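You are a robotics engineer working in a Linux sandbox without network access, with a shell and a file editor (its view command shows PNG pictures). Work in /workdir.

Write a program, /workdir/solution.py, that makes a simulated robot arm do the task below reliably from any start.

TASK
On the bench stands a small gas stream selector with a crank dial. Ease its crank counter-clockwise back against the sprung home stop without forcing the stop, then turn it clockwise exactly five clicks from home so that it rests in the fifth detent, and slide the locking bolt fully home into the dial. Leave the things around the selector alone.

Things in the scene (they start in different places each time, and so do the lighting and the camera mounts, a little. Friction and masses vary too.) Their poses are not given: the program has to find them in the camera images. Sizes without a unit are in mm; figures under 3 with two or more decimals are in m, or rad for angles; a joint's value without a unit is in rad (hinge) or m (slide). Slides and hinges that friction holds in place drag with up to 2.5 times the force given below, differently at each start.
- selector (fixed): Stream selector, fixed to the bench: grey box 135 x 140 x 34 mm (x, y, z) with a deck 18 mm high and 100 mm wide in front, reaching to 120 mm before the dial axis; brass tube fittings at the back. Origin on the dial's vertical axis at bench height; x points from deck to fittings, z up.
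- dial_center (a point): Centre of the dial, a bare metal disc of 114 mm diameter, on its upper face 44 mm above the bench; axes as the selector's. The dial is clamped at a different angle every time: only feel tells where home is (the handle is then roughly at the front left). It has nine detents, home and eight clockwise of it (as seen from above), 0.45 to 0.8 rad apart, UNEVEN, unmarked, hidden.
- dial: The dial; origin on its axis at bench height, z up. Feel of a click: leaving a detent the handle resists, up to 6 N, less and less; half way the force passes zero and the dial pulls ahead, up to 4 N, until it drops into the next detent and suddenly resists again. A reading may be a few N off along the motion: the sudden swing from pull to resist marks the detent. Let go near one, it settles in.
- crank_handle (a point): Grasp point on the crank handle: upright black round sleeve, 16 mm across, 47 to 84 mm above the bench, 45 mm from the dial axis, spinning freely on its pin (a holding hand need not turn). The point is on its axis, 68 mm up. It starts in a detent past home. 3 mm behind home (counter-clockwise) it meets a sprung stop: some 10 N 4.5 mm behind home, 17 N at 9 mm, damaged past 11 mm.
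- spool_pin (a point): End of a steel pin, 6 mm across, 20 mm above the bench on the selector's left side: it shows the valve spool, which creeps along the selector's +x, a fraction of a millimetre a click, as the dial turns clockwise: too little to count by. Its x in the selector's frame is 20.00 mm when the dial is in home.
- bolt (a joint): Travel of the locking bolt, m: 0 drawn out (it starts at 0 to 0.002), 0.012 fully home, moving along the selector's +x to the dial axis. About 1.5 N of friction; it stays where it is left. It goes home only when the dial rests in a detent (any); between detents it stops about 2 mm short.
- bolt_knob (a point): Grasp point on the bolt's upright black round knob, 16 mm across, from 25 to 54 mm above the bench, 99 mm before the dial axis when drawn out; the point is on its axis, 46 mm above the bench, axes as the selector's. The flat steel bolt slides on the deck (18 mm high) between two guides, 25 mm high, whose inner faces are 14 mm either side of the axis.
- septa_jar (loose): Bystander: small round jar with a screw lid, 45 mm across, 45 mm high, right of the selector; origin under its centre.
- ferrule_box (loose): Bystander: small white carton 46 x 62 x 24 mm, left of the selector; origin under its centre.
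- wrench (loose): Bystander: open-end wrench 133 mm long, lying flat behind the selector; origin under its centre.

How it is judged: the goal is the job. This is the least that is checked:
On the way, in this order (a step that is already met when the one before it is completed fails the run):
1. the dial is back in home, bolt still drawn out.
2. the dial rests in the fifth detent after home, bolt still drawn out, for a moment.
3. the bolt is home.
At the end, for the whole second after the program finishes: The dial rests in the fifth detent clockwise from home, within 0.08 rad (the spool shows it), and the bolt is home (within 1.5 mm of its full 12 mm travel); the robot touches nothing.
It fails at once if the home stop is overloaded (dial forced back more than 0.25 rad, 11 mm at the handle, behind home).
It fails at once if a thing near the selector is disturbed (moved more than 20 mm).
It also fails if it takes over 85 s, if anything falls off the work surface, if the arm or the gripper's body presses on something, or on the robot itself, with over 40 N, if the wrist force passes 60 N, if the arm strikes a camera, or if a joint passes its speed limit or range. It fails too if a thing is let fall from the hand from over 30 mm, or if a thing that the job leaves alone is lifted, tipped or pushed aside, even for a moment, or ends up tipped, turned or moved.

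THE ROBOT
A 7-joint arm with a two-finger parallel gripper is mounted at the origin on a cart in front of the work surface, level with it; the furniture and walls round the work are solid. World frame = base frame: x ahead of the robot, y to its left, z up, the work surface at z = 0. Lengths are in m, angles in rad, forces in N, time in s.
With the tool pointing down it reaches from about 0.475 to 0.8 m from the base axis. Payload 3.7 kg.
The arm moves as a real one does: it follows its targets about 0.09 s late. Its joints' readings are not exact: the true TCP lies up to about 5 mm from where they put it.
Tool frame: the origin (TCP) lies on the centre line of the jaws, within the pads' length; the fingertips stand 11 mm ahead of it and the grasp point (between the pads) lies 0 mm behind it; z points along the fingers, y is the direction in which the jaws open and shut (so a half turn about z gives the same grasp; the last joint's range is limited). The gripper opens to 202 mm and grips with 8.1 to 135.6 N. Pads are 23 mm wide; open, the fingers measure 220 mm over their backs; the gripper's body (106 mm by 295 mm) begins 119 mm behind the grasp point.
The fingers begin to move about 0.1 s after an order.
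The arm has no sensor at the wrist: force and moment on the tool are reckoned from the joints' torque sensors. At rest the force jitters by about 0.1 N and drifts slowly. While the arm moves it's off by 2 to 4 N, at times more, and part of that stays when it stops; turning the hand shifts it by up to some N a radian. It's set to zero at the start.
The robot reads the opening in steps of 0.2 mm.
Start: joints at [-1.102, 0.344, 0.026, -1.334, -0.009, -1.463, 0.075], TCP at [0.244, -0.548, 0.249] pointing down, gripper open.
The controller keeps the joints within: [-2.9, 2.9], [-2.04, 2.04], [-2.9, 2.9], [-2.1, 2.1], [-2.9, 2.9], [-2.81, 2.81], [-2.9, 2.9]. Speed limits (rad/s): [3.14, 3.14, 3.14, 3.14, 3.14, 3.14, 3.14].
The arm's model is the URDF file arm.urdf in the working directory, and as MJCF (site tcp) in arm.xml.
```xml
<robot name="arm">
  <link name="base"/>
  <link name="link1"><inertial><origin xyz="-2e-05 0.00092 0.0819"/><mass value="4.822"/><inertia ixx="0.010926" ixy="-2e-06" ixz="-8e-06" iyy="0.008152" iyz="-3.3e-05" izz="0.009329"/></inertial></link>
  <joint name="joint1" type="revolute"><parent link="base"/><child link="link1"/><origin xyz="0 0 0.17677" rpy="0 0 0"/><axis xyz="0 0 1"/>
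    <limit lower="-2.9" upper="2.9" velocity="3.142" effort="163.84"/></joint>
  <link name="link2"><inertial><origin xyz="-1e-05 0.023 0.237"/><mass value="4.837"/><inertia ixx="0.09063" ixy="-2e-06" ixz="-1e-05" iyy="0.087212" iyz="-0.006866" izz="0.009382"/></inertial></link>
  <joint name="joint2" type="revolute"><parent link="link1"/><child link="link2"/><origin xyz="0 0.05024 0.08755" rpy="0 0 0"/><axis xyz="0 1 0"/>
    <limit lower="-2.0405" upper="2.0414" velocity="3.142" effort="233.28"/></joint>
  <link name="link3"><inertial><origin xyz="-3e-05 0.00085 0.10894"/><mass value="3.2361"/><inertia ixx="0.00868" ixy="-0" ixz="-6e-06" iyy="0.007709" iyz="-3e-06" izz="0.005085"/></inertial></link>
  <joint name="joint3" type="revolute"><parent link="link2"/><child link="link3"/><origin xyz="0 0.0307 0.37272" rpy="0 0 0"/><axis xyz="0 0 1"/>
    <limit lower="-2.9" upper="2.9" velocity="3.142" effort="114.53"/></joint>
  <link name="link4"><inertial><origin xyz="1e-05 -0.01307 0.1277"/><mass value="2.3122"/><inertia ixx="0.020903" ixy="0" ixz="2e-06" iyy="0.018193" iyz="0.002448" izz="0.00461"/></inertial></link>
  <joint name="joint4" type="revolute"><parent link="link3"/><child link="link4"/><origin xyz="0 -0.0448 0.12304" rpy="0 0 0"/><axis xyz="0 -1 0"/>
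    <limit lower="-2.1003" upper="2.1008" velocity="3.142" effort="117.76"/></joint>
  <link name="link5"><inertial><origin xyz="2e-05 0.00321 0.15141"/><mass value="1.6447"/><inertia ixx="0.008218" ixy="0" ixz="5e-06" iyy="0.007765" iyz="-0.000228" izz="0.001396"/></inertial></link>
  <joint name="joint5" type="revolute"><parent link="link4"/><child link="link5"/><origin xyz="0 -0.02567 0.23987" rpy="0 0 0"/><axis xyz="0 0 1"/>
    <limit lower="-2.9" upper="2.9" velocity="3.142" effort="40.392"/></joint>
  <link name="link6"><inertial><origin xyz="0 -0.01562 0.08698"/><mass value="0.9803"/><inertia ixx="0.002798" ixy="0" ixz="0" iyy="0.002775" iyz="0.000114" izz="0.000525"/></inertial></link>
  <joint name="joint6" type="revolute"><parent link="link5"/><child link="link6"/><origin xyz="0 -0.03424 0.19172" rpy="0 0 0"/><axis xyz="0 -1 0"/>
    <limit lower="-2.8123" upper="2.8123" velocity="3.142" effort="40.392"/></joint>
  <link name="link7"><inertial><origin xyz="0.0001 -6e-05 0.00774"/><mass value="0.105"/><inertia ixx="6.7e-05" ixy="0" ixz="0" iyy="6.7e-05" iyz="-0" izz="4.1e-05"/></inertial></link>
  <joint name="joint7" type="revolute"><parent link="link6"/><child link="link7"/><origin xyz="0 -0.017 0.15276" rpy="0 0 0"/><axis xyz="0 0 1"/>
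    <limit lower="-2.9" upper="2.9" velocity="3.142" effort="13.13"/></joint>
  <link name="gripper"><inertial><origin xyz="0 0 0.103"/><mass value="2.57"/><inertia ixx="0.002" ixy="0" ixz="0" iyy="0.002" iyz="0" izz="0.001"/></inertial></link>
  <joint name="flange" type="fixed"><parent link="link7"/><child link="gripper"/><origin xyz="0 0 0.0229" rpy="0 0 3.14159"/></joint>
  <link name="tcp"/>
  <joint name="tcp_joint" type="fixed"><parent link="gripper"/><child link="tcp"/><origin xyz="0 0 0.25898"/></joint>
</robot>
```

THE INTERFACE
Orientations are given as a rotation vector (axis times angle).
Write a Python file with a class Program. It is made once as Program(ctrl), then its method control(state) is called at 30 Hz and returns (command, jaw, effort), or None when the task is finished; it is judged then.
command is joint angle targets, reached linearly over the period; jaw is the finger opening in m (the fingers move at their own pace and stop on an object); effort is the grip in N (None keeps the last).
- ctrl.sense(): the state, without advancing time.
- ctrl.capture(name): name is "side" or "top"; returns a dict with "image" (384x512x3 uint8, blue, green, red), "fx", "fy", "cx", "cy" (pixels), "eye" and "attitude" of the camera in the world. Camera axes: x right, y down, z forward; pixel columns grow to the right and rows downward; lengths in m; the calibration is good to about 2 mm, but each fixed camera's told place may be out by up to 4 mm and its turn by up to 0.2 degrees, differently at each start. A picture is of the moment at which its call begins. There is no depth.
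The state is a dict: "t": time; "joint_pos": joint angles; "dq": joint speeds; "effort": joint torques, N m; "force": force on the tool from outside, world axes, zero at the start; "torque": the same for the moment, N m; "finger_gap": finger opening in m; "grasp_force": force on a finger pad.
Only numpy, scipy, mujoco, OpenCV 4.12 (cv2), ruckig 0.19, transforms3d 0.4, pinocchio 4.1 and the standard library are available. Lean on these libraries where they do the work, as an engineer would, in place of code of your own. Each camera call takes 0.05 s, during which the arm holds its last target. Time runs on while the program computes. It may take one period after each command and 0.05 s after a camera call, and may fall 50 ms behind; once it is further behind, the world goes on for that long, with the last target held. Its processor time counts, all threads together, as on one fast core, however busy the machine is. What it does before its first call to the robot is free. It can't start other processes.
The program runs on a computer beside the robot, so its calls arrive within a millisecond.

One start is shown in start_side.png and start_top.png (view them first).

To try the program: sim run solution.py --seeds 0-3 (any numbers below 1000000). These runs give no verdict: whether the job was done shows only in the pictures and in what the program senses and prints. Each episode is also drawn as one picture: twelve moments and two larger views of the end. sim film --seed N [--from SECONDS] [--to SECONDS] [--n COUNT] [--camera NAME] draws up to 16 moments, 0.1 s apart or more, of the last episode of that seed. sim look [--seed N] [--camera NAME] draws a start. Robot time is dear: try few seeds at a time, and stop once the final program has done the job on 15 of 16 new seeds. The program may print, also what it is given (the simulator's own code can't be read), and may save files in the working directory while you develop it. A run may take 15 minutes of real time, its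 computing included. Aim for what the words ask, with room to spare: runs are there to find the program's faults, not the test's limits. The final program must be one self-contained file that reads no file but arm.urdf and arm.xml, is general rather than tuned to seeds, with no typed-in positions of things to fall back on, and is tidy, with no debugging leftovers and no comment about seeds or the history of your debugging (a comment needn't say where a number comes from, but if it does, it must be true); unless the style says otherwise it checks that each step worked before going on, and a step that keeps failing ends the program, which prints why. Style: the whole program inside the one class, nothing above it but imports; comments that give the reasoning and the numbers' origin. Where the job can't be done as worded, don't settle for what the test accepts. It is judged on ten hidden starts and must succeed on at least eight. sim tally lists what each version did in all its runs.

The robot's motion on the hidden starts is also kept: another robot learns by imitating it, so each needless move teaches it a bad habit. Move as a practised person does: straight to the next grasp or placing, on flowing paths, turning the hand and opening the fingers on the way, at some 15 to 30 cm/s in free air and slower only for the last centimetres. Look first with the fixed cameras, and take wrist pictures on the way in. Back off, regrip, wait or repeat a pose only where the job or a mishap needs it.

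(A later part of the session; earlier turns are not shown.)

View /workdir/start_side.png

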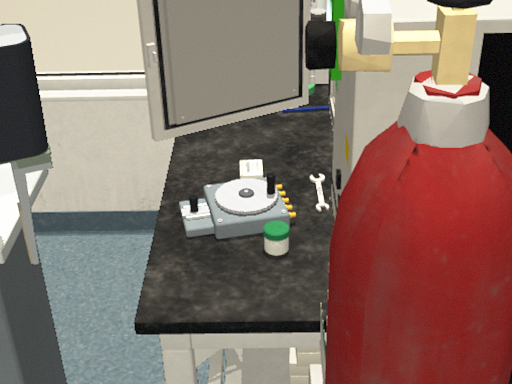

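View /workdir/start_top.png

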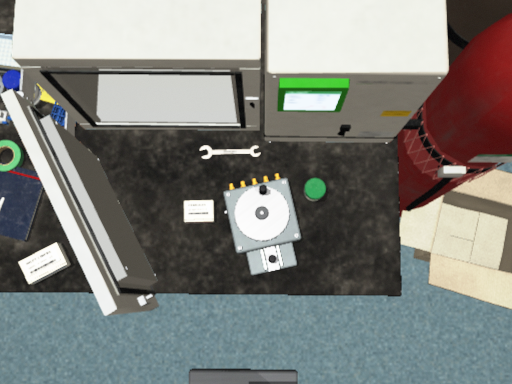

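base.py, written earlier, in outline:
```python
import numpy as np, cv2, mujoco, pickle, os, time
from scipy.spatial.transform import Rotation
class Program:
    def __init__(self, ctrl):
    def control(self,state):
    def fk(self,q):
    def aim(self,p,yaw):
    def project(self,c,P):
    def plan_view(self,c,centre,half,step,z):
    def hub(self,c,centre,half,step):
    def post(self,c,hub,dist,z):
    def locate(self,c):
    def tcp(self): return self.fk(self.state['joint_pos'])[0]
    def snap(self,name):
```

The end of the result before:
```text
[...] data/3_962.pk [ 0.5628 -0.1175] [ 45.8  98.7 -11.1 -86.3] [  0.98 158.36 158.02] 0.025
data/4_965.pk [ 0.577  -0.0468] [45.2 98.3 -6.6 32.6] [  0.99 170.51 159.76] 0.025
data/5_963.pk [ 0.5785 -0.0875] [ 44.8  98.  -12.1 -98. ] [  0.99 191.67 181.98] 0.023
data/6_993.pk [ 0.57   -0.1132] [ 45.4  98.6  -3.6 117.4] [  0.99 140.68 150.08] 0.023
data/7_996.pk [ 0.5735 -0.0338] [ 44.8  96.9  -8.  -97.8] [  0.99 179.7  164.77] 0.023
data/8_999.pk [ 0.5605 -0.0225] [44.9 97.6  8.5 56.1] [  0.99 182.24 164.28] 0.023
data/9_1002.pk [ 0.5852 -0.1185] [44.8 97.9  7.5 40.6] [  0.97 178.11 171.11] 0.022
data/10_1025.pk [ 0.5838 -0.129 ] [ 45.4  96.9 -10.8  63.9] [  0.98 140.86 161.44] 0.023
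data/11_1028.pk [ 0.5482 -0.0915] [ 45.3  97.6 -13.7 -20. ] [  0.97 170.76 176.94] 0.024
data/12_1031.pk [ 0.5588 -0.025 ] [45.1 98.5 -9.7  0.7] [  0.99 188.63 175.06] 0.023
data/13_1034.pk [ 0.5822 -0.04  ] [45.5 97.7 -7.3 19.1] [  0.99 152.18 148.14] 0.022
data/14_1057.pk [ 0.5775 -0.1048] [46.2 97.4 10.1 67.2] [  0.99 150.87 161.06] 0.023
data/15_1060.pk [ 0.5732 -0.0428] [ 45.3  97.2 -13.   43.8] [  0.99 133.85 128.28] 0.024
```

```bash
cd /workdir; sim run base.py --seeds 0-1; ls logs pics
cat > plot.py <<'E'
import pickle,glob,sys,numpy as np,cv2
try:
    import matplotlib; print('mpl')
except Exception as e: print(e)
E
python3 plot.py
```

```text
seed 0: ran (29.35 s)
  peaks (forces smoothed over 0.04 s; joint_speed as a share of its limit): {'wrist_N': 12.2, 'joint_speed': 0.2}
seed 1: ran (21.52 s)
  peaks (forces smoothed over 0.04 s; joint_speed as a share of its limit): {'wrist_N': 14.55, 'joint_speed': 0.29}
seed 0 drawn, picture: /workdir/pics/film_18_0.png
seed 1 drawn, picture: /workdir/pics/film_18_1.png
2 run
logs:
1799213519_1250.pk
1799213524_1249.pk

pics:
film_18_0.png
film_18_1.png
look_1.png
part_0_0.png
No module named 'matplotlib'
```

```bash
cd /workdir; cat > plot.py <<'E'
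import pickle,glob,sys,numpy as np,cv2
COL=[(200,0,0),(0,0,220),(0,150,0),(0,140,220),(160,0,160),(0,0,0),(160,160,0)]
def panel(series,title='',W=1600,H=300,yl=None,marks=()):
    im=np.full((H,W,3),255,np.uint8)
    xs=np.concatenate([s[0] for s in series]);ys=np.concatenate([s[1] for s in series])
    x0,x1=xs.min(),xs.max();y0,y1=yl or (ys.min(),ys.max()+1e-9)
    X=lambda x:(45+(x-x0)/(x1-x0)*(W-55));Y=lambda y:(H-18-(y-y0)/(y1-y0)*(H-30))
    def ticks(a,b,n):
        s=10**np.floor(np.log10((b-a)/n));s*=min(k for k in(1,2,5,10) if (b-a)/(s*k)<=n);return np.arange(np.ceil(a/s),b/s)*s
    for x in ticks(x0,x1,30): cv2.line(im,(int(X(x)),0),(int(X(x)),H-18),(225,)*3);cv2.putText(im,f'{x:.4g}',(int(X(x))-10,H-4),0,.4,(0,0,0))
    for y in ticks(y0,y1,10): cv2.line(im,(45,int(Y(y))),(W,int(Y(y))),(225 if abs(y)>1e-9 else 130,)*3);cv2.putText(im,f'{y:.4g}',(0,int(Y(y))+4),0,.4,(0,0,0))
    for m in marks: cv2.line(im,(int(X(m)),0),(int(X(m)),H-18),(200,0,200))
    for k,s in enumerate(series): cv2.polylines(im,[np.int32(np.c_[X(np.array(s[0])),Y(np.array(s[1]))]*8)],False,COL[k%7],1,cv2.LINE_AA,3)
    cv2.putText(im,title,(60,14),0,.5,(0,0,0));return im
def load(f):
    L,pics,info=pickle.load(open(f,'rb'))
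    return {k:np.array([l[k] for l in L]) for k in L[0]},pics,info
if __name__=='__main__':
  out=[];T=[]
  for f in sorted(glob.glob('logs/*'))[-2:]:
    D,pics,info=load(f);print(info)
    t=D['t'];out.append(panel([(t,D['force'][:,i]) for i in range(3)]+[(t,D['finger_gap']*50)],'force xyz, gap'))
    d=D['p'][:,:2]-info['cen'];a=np.unwrap(np.arctan2(d[:,1],d[:,0]));F=D['force']
    ft=-F[:,0]*np.sin(a)+F[:,1]*np.cos(a);fr=F[:,0]*np.cos(a)+F[:,1]*np.sin(a)
    m=D['phase']=='ccw';n=D['phase']=='cw'
    out.append(panel([(a[m],ft[m]),(a[n],ft[n]),(a[m],fr[m]),(a[n],fr[n])],'ft ccw,cw; fr ccw,cw'))
    out.append(panel([(t,(D['cmd']-D['p'])[:,i]*1e3) for i in range(3)],'cmd-p mm',yl=(-4,4),H=200))
    T.append(np.hstack([cv2.resize(c['image'][90:290,170:330],None,fx=3,fy=3,interpolation=cv2.INTER_CUBIC) for n,c,*_ in pics[2:] if n=='side']))
  cv2.imwrite('p.png',np.vstack(out));cv2.imwrite('z.png',np.vstack(T))
E
python3 plot.py
```

View /workdir/p.png

View /workdir/z.png

View /workdir/pics/film_18_0.png

```text
{'hub': array([ 0.565  , -0.02225]), 'han': array([0.55636357, 0.02224818]), 'knob': array([ 0.46877682, -0.04325894]), 'cen': array([ 0.55811613, -0.02935552]), 'f0': array([2.70520342, 5.52893373, 1.47107396])}
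{'hub': array([ 0.575  , -0.12225]), 'han': array([ 0.58006479, -0.16744283]), 'knob': array([ 0.4797507 , -0.09939765]), 'cen': array([ 0.57521854, -0.12265771]), 'f0': array([-9.01868379, -2.79697835, -0.9154134 ])}
```

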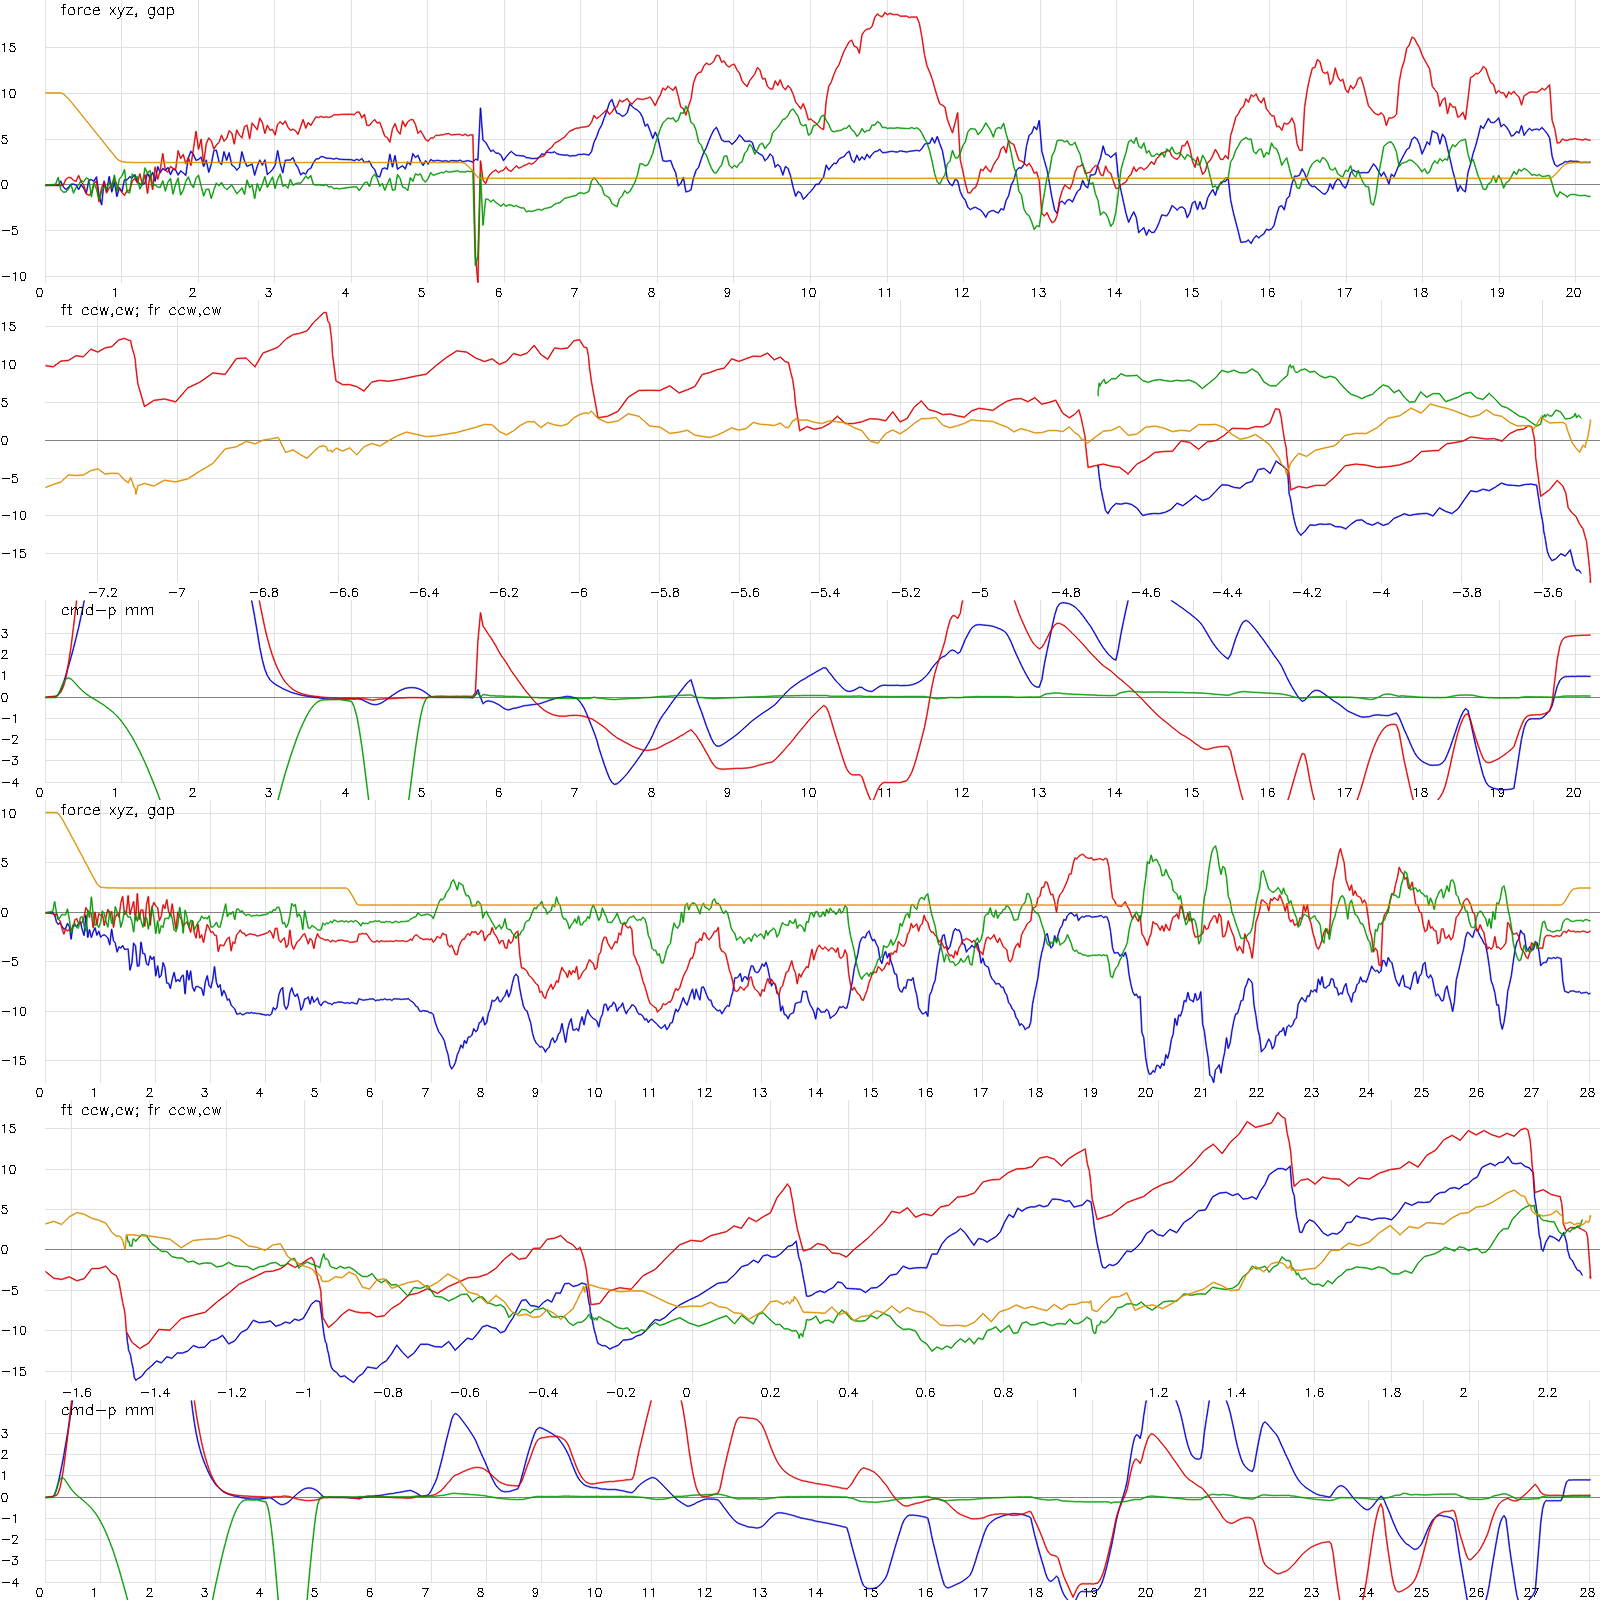

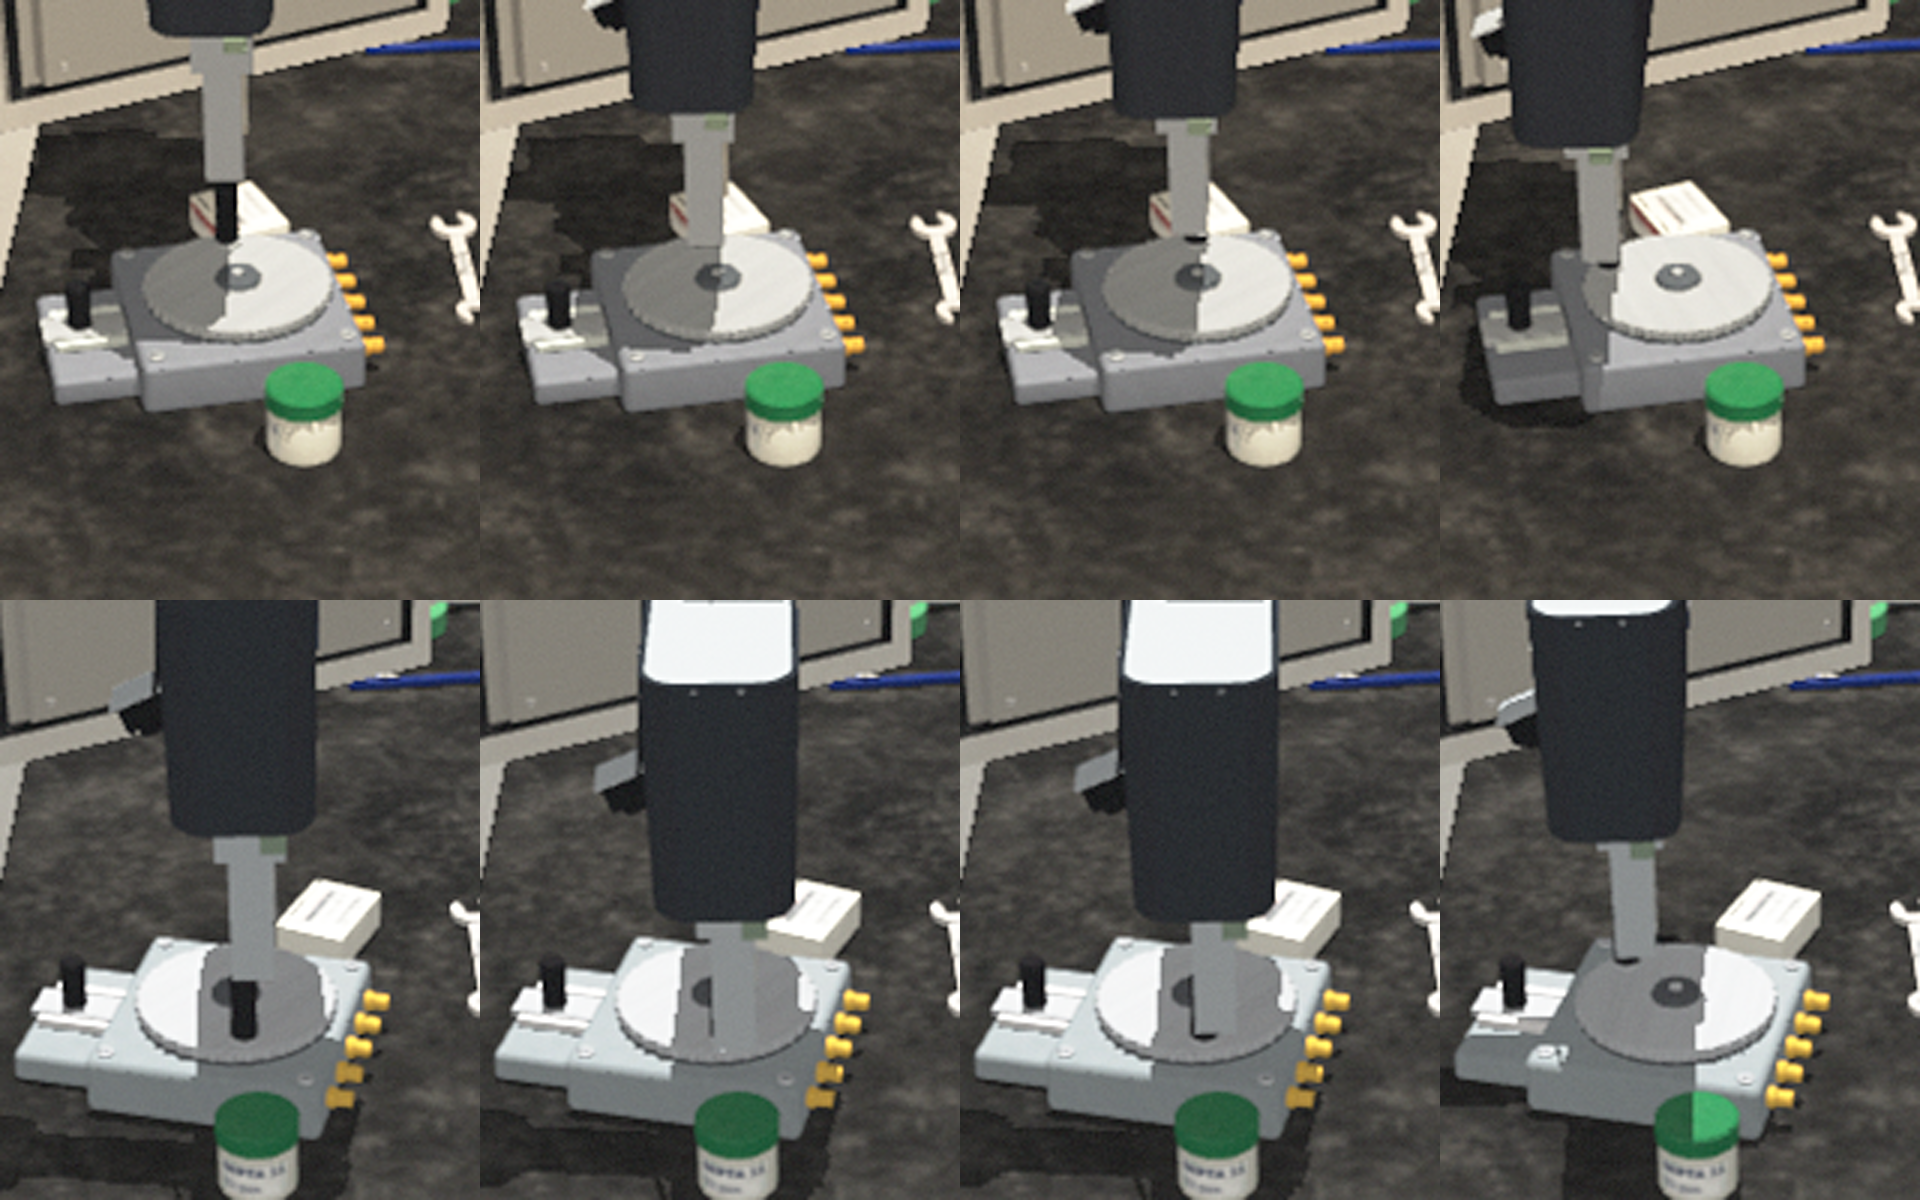

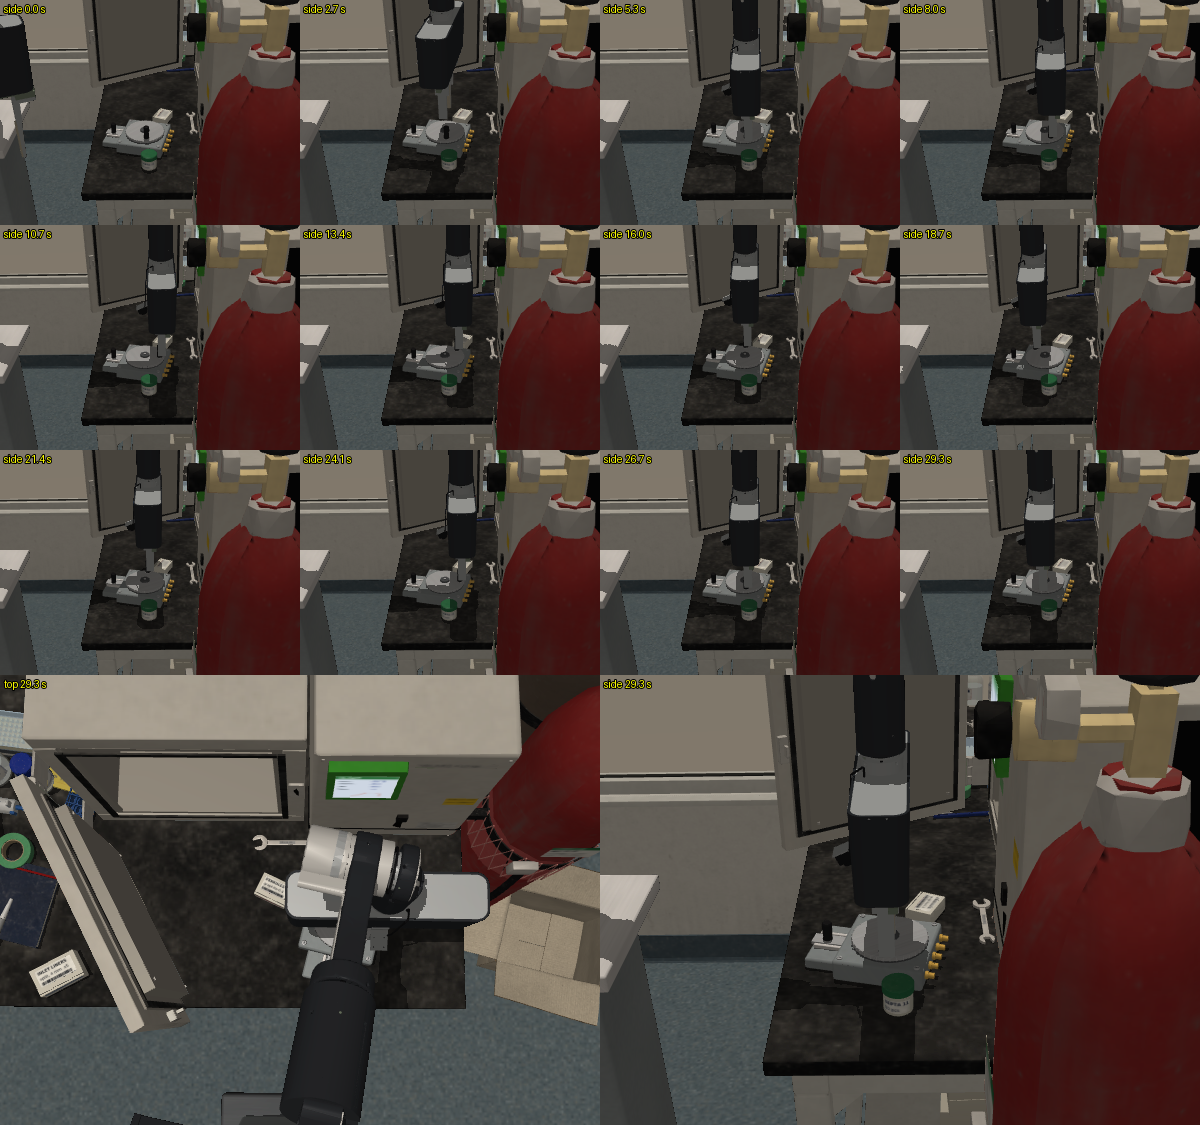

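```bash
cd /workdir; cat > p2.py <<'E'
from plot import *
out=[]
for f in sorted(glob.glob('logs/*'))[-2:]:
    D,pics,info=load(f);t=D['t'];m=t>5.2
    d=D['p'][:,:2]-info['cen'];a=np.unwrap(np.arctan2(d[:,1],d[:,0]));F=D['force']-info['f0']
    ft=-F[:,0]*np.sin(a)+F[:,1]*np.cos(a);fr=F[:,0]*np.cos(a)+F[:,1]*np.sin(a)
    e=(D['cmd']-D['p'])*1e3;et=-e[:,0]*np.sin(a)+e[:,1]*np.cos(a);er=e[:,0]*np.cos(a)+e[:,1]*np.sin(a)
    v=np.gradient(a,t)*45
    out.append(panel([(t[m],x[m]) for x in (ft,-et,v/5)],'ft, -et, v/5',H=400))
    out.append(panel([(t[m],x[m]) for x in (fr,-er,np.linalg.norm(d,axis=1)*1e3-45,F[:,2])],'fr,-er, r-45, fz'))
    k=np.isin(D['phase'],['ccw','cw']);P=D['p'][k,:2]
    from scipy.optimize import least_squares
    s=least_squares(lambda c:np.linalg.norm(P-c,axis=1)-.045,info['cen']);print(s.x,info['cen'],info['hub'],s.fun.std(),D['finger_gap'][k][[0,-1]],D['grasp_force'][k][[0,-1]])
    print(np.c_[t,D['finger_gap']*1e3,D['grasp_force'],F,e][D['phase']=='close'][:20].round(2))
cv2.imwrite('p.png',np.vstack(out))
E
python3 p2.py
```

View /workdir/p.png

```text
[ 0.56068127 -0.02795158] [ 0.55811613 -0.02935552] [ 0.565   -0.02225] 0.00017089110687103402 [0.015423 0.015423] [39.91610734 39.94818985]
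[[ 5.300e+00  4.993e+01  0.000e+00  0.000e+00  0.000e+00  0.000e+00
   0.000e+00  5.000e-02  1.000e-02]
 [ 5.380e+00  4.993e+01  0.000e+00 -5.000e-02  6.000e-02  1.200e-01
   0.000e+00  6.000e-02  1.000e-02]
 [ 5.420e+00  4.993e+01  0.000e+00  4.000e-02  4.000e-02  1.000e-02
   0.000e+00  5.000e-02  1.000e-02]
 [ 5.450e+00  4.993e+01  0.000e+00 -1.200e-01 -6.000e-02  1.000e-02
  -0.000e+00  6.000e-02  1.000e-02]
 [ 5.480e+00  4.754e+01  0.000e+00 -7.000e-02  6.000e-02 -1.000e-02
  -1.000e-02  6.000e-02  2.000e-02]
 [ 5.520e+00  4.293e+01  0.000e+00 -0.000e+00 -1.000e-01  8.000e-02
  -0.000e+00  5.000e-02  1.000e-02]
 [ 5.550e+00  3.705e+01  0.000e+00 -7.000e-02 -1.000e-02  2.000e-02
  -1.000e-02  5.000e-02  2.000e-02]
 [ 5.580e+00  3.069e+01  0.000e+00 -1.500e-01 -0.000e+00  1.100e-01
  -2.000e-02  5.000e-02  1.000e-02]
 [ 5.620e+00  2.401e+01  9.030e+00  1.500e-01 -1.320e+01 -1.020e+01
   1.100e-01  2.500e-01  9.000e-02]
 [ 5.650e+00  1.733e+01  7.670e+00  8.000e-02 -1.616e+01 -9.250e+00
   3.700e-01  2.640e+00  2.100e-01]
 [ 5.680e+00  1.542e+01  3.996e+01  5.740e+00 -2.850e+00 -1.800e-01
   0.000e+00  3.980e+00  0.000e+00]
 [ 5.720e+00  1.542e+01  3.992e+01  2.230e+00 -4.920e+00 -5.820e+00
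  -2.900e-01  3.360e+00  1.300e-01]
 [ 5.750e+00  1.542e+01  3.992e+01  2.010e+00 -5.350e+00 -2.970e+00
  -2.000e-01  3.180e+00  1.200e-01]
 [ 5.780e+00  1.542e+01  3.992e+01  1.530e+00 -4.640e+00 -3.010e+00
  -1.600e-01  2.990e+00  1.000e-01]
 [ 5.820e+00  1.542e+01  3.992e+01  1.020e+00 -4.240e+00 -3.260e+00
  -1.800e-01  2.830e+00  8.000e-02]
 [ 5.850e+00  1.542e+01  3.992e+01  1.130e+00 -4.010e+00 -3.070e+00
  -2.200e-01  2.630e+00  8.000e-02]
 [ 5.880e+00  1.542e+01  3.992e+01  8.300e-01 -3.870e+00 -3.330e+00
  -2.800e-01  2.440e+00  7.000e-02]
 [ 5.920e+00  1.542e+01  3.992e+01  8.100e-01 -4.130e+00 -3.540e+00
  -3.300e-01  2.200e+00  7.000e-02]
 [ 5.950e+00  1.542e+01  3.992e+01  6.200e-01 -3.960e+00 -3.750e+00
  -4.100e-01  1.990e+00  7.000e-02]
 [ 5.980e+00  1.542e+01  3.992e+01  0.000e+00 -3.880e+00 -3.500e+00
  -5.000e-01  1.820e+00  6.000e-02]]
[ 0.57479121 -0.12301232] [ 0.57521854 -0.12265771] [ 0.575   -0.12225] 0.00015767889917358755 [0.015423 0.015423] [39.99764442 39.99890864]
[[ 5.300e+00  4.993e+01  0.000e+00  0.000e+00  0.000e+00  0.000e+00
   0.000e+00  0.000e+00  2.000e-02]
 [ 5.380e+00  4.993e+01  0.000e+00 -2.000e-02  3.000e-02  1.000e-01
   0.000e+00  0.000e+00  2.000e-02]
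 [ 5.420e+00  4.993e+01  0.000e+00 -1.000e-01 -3.000e-02 -1.000e-02
  -0.000e+00  0.000e+00  2.000e-02]
 [ 5.450e+00  4.993e+01  0.000e+00 -1.100e-01 -7.000e-02  7.000e-02
  -1.000e-02  0.000e+00  3.000e-02]
 [ 5.480e+00  4.754e+01  0.000e+00 -7.000e-02 -8.000e-02 -3.000e-02
  -1.000e-02 -1.000e-02  2.000e-02]
 [ 5.520e+00  4.293e+01  0.000e+00 -1.400e-01 -1.800e-01  1.000e-02
  -2.000e-02 -2.000e-02  3.000e-02]
 [ 5.550e+00  3.705e+01  0.000e+00 -5.000e-02 -1.800e-01  8.000e-02
  -2.000e-02 -2.000e-02  2.000e-02]
 [ 5.580e+00  3.069e+01  0.000e+00 -9.000e-02 -1.600e-01 -1.000e-02
  -2.000e-02 -3.000e-02  2.000e-02]
 [ 5.620e+00  2.401e+01  0.000e+00 -1.500e-01 -1.300e-01  1.100e-01
  -3.000e-02 -4.000e-02  2.000e-02]
 [ 5.650e+00  1.717e+01  0.000e+00 -1.800e-01 -1.100e-01  5.000e-02
  -4.000e-02 -4.000e-02  3.000e-02]
 [ 5.680e+00  1.542e+01  4.000e+01  3.200e-01  6.300e-01 -1.400e-01
  -2.000e-02 -7.000e-02  4.000e-02]
 [ 5.720e+00  1.542e+01  4.000e+01  2.700e-01  6.500e-01 -4.200e-01
  -0.000e+00 -4.000e-02  4.000e-02]
 [ 5.750e+00  1.542e+01  4.000e+01  2.100e-01  6.900e-01 -1.000e-01
   0.000e+00 -1.000e-02  3.000e-02]
 [ 5.780e+00  1.542e+01  4.000e+01  1.900e-01  6.600e-01 -1.800e-01
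   2.000e-02  2.000e-02  4.000e-02]
 [ 5.820e+00  1.542e+01  4.000e+01  2.400e-01  7.000e-01 -1.500e-01
   2.000e-02  5.000e-02  4.000e-02]
 [ 5.850e+00  1.542e+01  4.000e+01  2.400e-01  4.700e-01 -1.900e-01
   2.000e-02  7.000e-02  3.000e-02]
 [ 5.880e+00  1.542e+01  4.000e+01  3.000e-01  1.700e-01 -3.000e-02
   4.000e-02  6.000e-02  3.000e-02]
 [ 5.920e+00  1.542e+01  4.000e+01  3.100e-01 -7.000e-02 -1.000e-02
   5.000e-02  6.000e-02  3.000e-02]
 [ 5.950e+00  1.542e+01  4.000e+01  3.100e-01 -1.500e-01  2.000e-02
   7.000e-02  4.000e-02  3.000e-02]
 [ 5.980e+00  1.542e+01  4.000e+01  1.500e-01 -1.400e-01  9.000e-02
   7.000e-02  3.000e-02  3.000e-02]]
```

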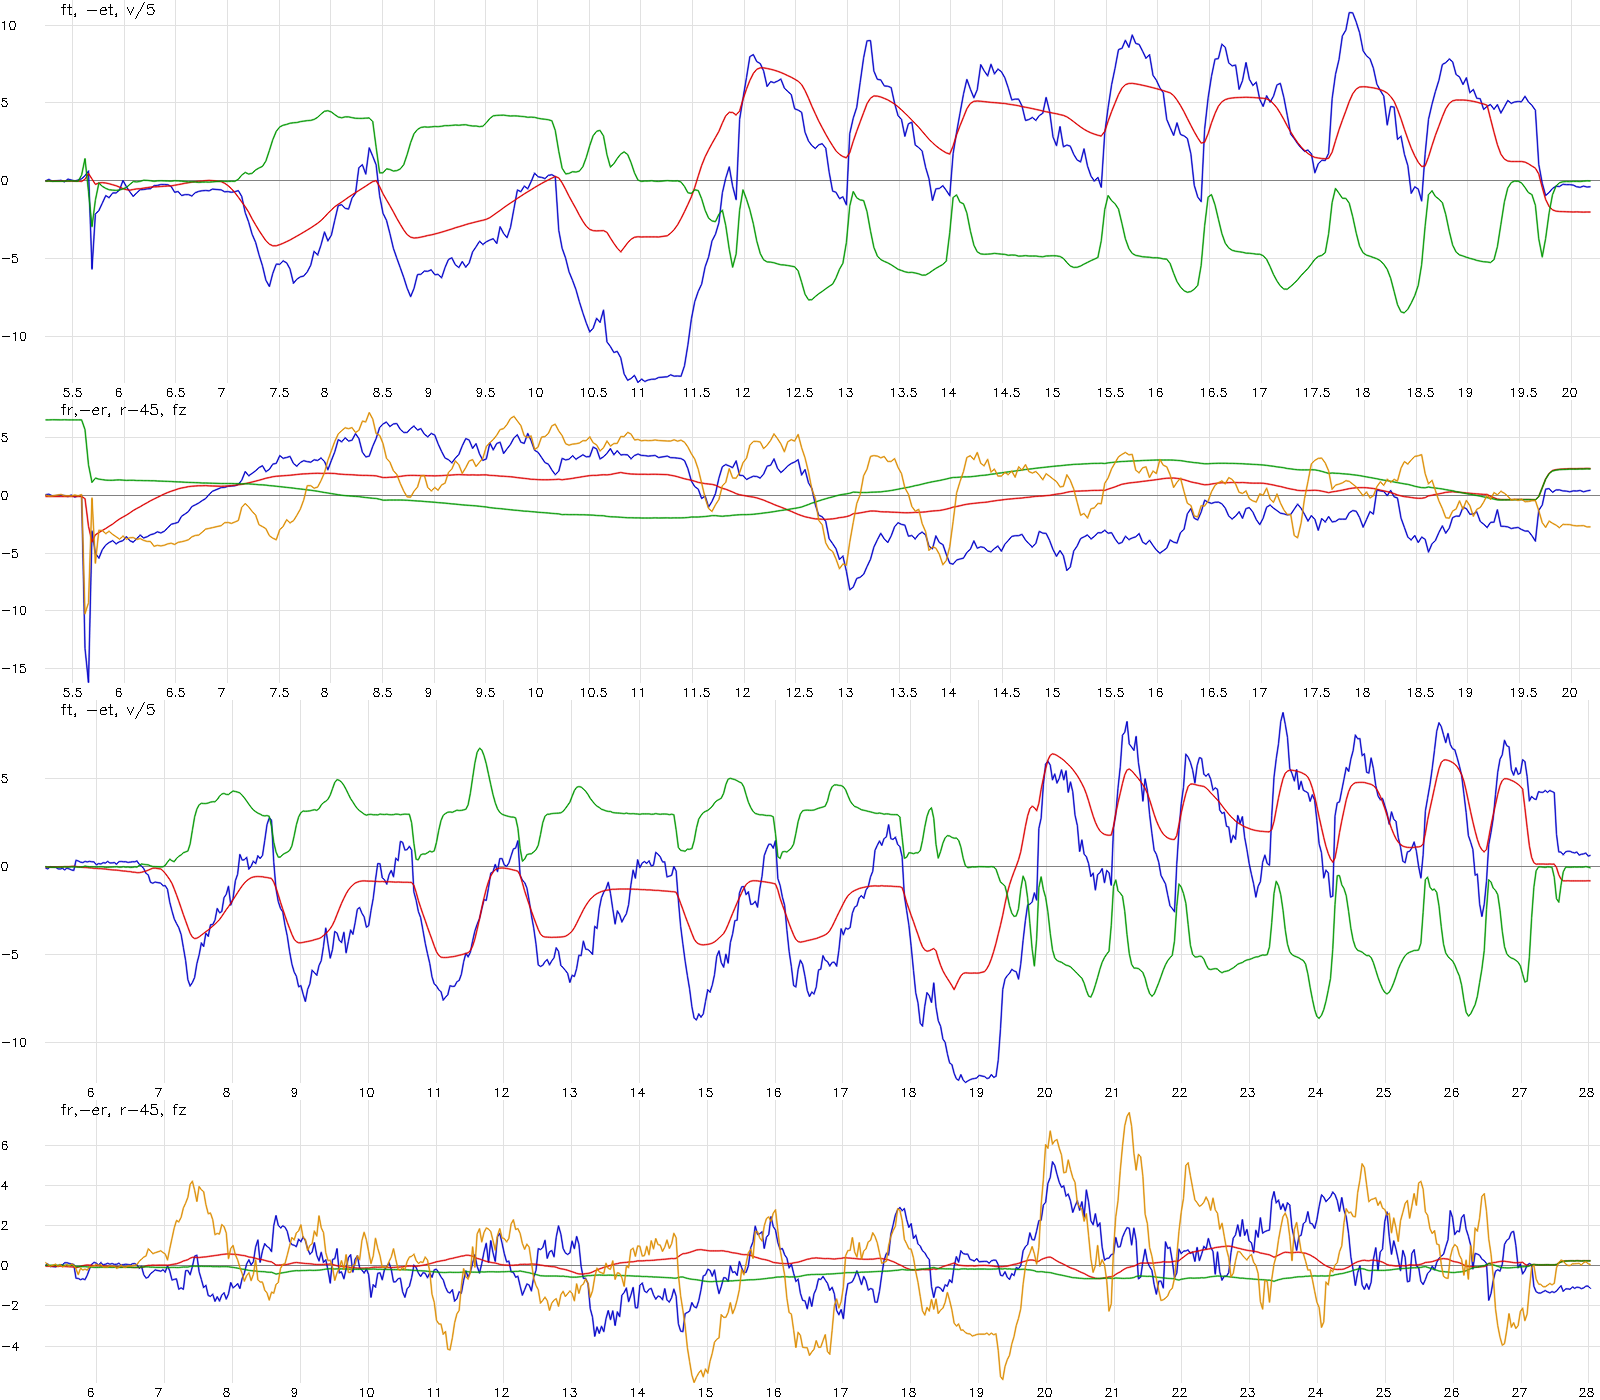

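```bash
cd /workdir; cat > p3.py <<'E'
from plot import *
from scipy.optimize import least_squares
np.set_printoptions(suppress=True,linewidth=150)
out=[]
for f in sorted(glob.glob('logs/*'))[-2:]:
    D,pics,info=load(f);t=D['t']
    k=np.isin(D['phase'],['ccw','cw']);P=D['p'][k,:2]
    s=least_squares(lambda c:np.linalg.norm(P-c[:2],axis=1)-c[2],np.r_[info['cen'],.045]);print(s.x,s.fun.std())
    d=D['p'][:,:2]-s.x[:2];a=np.unwrap(np.arctan2(d[:,1],d[:,0]));r=np.linalg.norm(d,axis=1)*1e3
    out.append(panel([(a[D['phase']==n],r[D['phase']==n]) for n in('ccw','cw')]))
    print(info['han'],np.arctan2(*(info['han']-info['hub'])[::-1]))
    print(np.c_[t,D['p']*1e3,a%(2*np.pi),r][D['phase']=='close'][::4].round(3))
cv2.imwrite('p.png',np.vstack(out))
E
python3 p3.py
```

View /workdir/p.png

```text
[ 0.56067617 -0.02796873  0.04501649] 0.00017069241018848535
[0.55636357 0.02224818] 1.762498006958551
[[  5.3   556.36   22.199  67.986   1.657  50.353]
 [  5.483 556.359  22.197  67.985   1.657  50.351]
 [  5.617 556.24   21.342  67.909   1.661  49.51 ]
 [  5.75  557.05   17.082  67.88    1.651  45.197]
 [  5.883 557.355  16.991  67.93    1.645  45.082]
 [  6.017 557.731  16.989  67.947   1.636  45.054]
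 [  6.15  557.822  16.971  67.963   1.634  45.03 ]
 [  6.283 557.797  16.948  67.981   1.635  45.009]
 [  6.417 557.788  16.9    68.004   1.635  44.962]
 [  6.55  557.786  16.843  68.026   1.635  44.905]
 [  6.683 557.811  16.788  68.037   1.635  44.848]
 [  6.817 557.86   16.744  68.047   1.634  44.801]]
[ 0.57500913 -0.12291284  0.04478447] 0.00011484529356406333
[ 0.58006479 -0.16744283] -1.4591913943803596
[[   5.3    580.062 -167.447   67.976    4.825   44.82 ]
 [   5.483  580.059 -167.445   67.977    4.825   44.817]
 [   5.617  580.064 -167.445   67.975    4.825   44.819]
 [   5.75   580.057 -167.379   67.966    4.825   44.752]
 [   5.883  580.066 -167.349   67.967    4.826   44.723]
 [   6.017  580.071 -167.34    67.968    4.826   44.715]
 [   6.15   580.072 -167.344   67.97     4.826   44.719]
 [   6.283  580.072 -167.34    67.968    4.826   44.715]
 [   6.417  580.076 -167.342   67.972    4.826   44.717]
 [   6.55   580.072 -167.338   67.966    4.826   44.712]
 [   6.683  580.131 -167.351   67.951    4.827   44.733]
 [   6.817  580.196 -167.335   67.949    4.829   44.724]]
```

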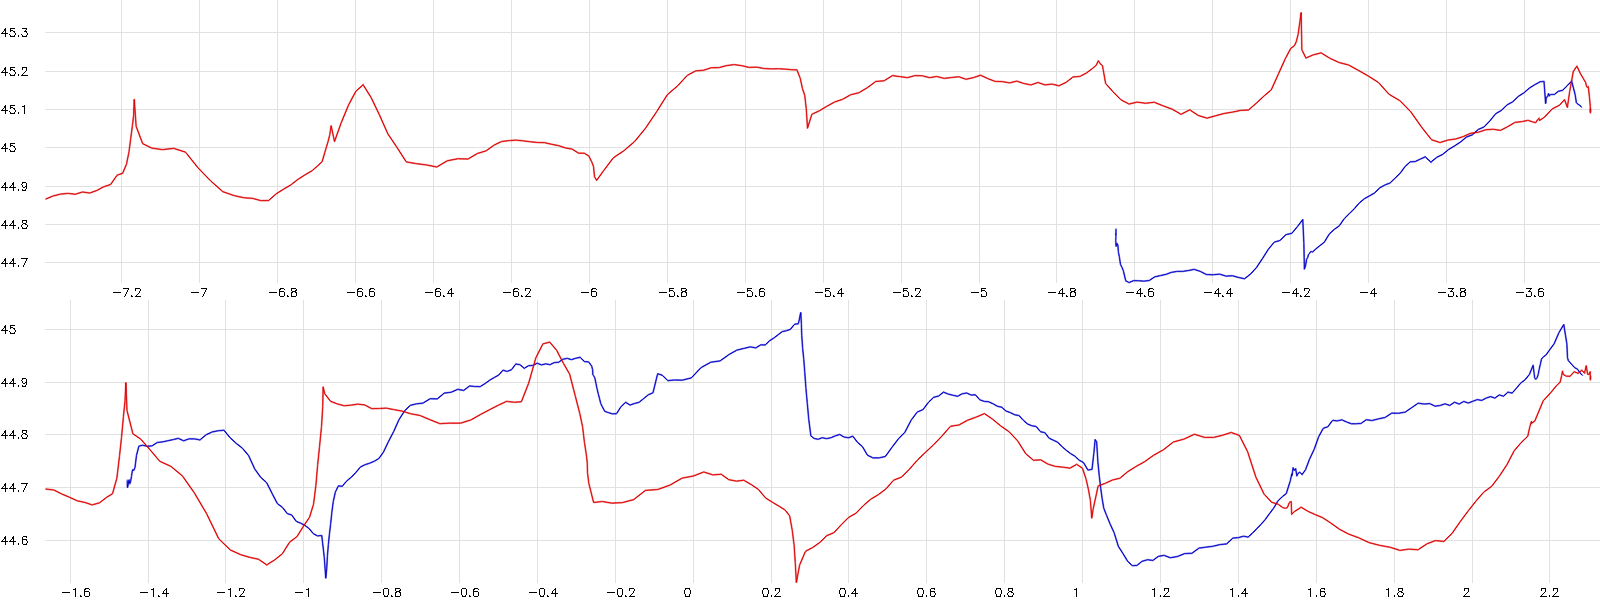

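```bash
cd /workdir; cat > p4.py <<'E'
from plot import *
f=sorted(glob.glob('logs/*'))[-2];D,pics,info=load(f)
cv2.imwrite('z.png',np.hstack([cv2.resize(c['image'][140:200,225:275],None,fx=8,fy=8,interpolation=cv2.INTER_CUBIC) for n,c,*_ in pics if n=='side']))
t=D['t'];m=(t>6.8)&(t<8.6)
d=D['p'][:,:2]-[0.56067617,-0.02796873];a=np.arctan2(d[:,1],d[:,0]);F=D['force']-info['f0']
ft=-F[:,0]*np.sin(a)+F[:,1]*np.cos(a)
print(np.c_[t,a,ft][m][::2].round(3))
E
python3 p4.py
```

View /workdir/z.png

```text
[[ 6.817  1.634 -0.63 ]
 [ 6.933  1.633 -0.601]
 [ 7.     1.633 -0.723]
 [ 7.067  1.633 -0.729]
 [ 7.133  1.634 -1.064]
 [ 7.2    1.638 -2.724]
 [ 7.267  1.642 -4.053]
 [ 7.333  1.648 -5.596]
 [ 7.4    1.658 -6.892]
 [ 7.467  1.679 -5.494]
 [ 7.533  1.705 -5.315]
 [ 7.6    1.733 -5.846]
 [ 7.667  1.761 -6.444]
 [ 7.733  1.79  -6.274]
 [ 7.8    1.819 -5.573]
 [ 7.867  1.849 -4.931]
 [ 7.933  1.882 -3.457]
 [ 8.     1.916 -3.663]
 [ 8.067  1.948 -1.874]
 [ 8.133  1.978 -2.075]
 [ 8.2    2.009 -1.402]
 [ 8.267  2.039  0.539]
 [ 8.333  2.069  0.237]
 [ 8.4    2.099  1.311]
 [ 8.467  2.115 -1.327]
 [ 8.533  2.119 -2.935]]
```

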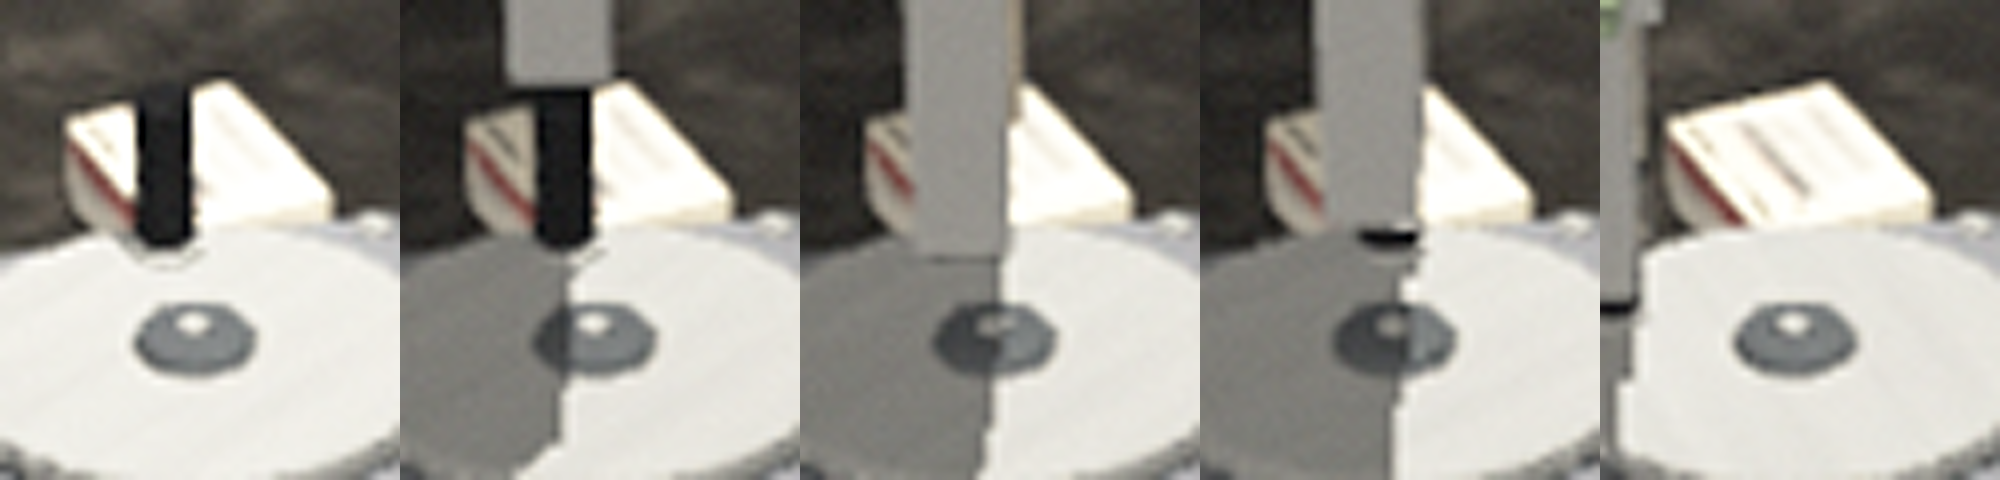

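```bash
cd /workdir; cat > t5.py <<'E'
from plot import *
import base
P=base.Program.__new__(base.Program)
def bar(c,x,y,z0,z1,width):
    step=.0005;n=round(width/2/step);m=32
    dx=np.arange(-n-m-1,n+m+2)*step
    X,Z=np.meshgrid(x+dx,np.arange(z0,z1,.002))
    uv=P.project(c,np.stack([X,np.full_like(X,y),Z],-1)).astype(np.float32)
    g=cv2.cvtColor(c['image'],cv2.COLOR_BGR2GRAY).astype(np.float32)
    v=cv2.GaussianBlur(cv2.remap(g,uv,None,cv2.INTER_LINEAR),(0,0),1.5)
    e=np.abs(v[:,2:]-v[:,:-2]).mean(0)
    s=np.sqrt(e[:-2*n]*e[2*n:]);i=s.argmax()
    return (i-m)*step*1e3,s[i],np.max(s[abs(np.arange(len(s))-i)>8])
for f in sorted(glob.glob('data/*.pk'),key=lambda f:int(f.split('/')[1].split('_')[0])):
    d,_=pickle.load(open(f,'rb'));h,a,b,s=P.locate(d['top'])
    print(f,np.round(bar(d['side'],*a,.05,.08,.016),1),np.round(bar(d['side'],*b,.027,.05,.016),1))
for f in sorted(glob.glob('logs/*')):
    D,pics,info=load(f)
    for n,c,p,t,gap in pics[2:]:
        if n=='side':print([np.round(bar(c,p[0],p[1]-gap/2-.009,p[2]+.01,p[2]+.07,w),1) for w in (.021,.023,.025)])
E
python3 t5.py
```

```text
data/0_920.pk [-3.  40.6  3.4] [-3.  32.7 11.2]
data/1_921.pk [-8.5 38.7 35.6] [ 5.  28.8 19.7]
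data/2_961.pk [ 2.5 39.1 28.4] [ 2.5 42.  23.3]
data/3_962.pk [-2.  44.2 15.4] [-2.  31.2 17. ]
data/4_965.pk [-2.  29.8 10.6] [-1.5 32.5 21.3]
data/5_963.pk [ 3.  34.   4.3] [ 3.  27.8 12.3]
data/6_993.pk [ 3.  15.7  4.2] [ 3.5 40.3 36.7]
data/7_996.pk [-3.5 36.1 18.7] [-4.  31.1 10.5]
data/8_999.pk [0.  9.2 3.6] [ 2.  26.9 20.4]
data/9_1002.pk [-8.  15.8 12.3] [-8.5 35.8 25.7]
data/10_1025.pk [-2.  36.1  5.1] [-1.5 28.  16.1]
data/11_1028.pk [ 5.5 41.3 26.1] [ 6.  28.2 18.8]
data/12_1031.pk [-4.5 35.9 15.7] [-4.5 27.3  8.4]
data/13_1034.pk [-4.5 36.2 19.3] [-4.  33.5 10.9]
data/14_1057.pk [ 1.  47.3 13.1] [-2.  29.4 14.6]
data/15_1060.pk [ 0.  31.1  8.6] [ 0.5 24.2 13.3]
[array([6.5, 7.5, 5.6]), array([7.5, 9.9, 4. ]), array([ 8. , 14.4,  3. ])]
[array([6.5, 9.6, 3.1]), array([ 6.5, 13.4,  2.9]), array([ 7.5, 14.3,  2.6])]
[array([7.5, 8. , 2.8]), array([ 7.5, 14.9,  2.5]), array([ 7. , 18.7,  2.4])]
[array([6.5, 9.4, 3.7]), array([ 7.5, 13.9,  3.9]), array([ 7.5, 17.4,  4. ])]
[array([3. , 9.2, 1.6]), array([ 3.5, 15. ,  1.8]), array([ 3.5, 17.1,  1.7])]
[array([3. , 4.4, 2.5]), array([3. , 5.3, 3. ]), array([3.5, 3.6, 3. ])]
[array([-16. ,   3.8,   3.6]), array([3.5, 4.8, 2.4]), array([3.5, 3.9, 2.5])]
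[array([4. , 7.8, 1.7]), array([ 4. , 14. ,  1.5]), array([ 4. , 16.7,  1.4])]
```

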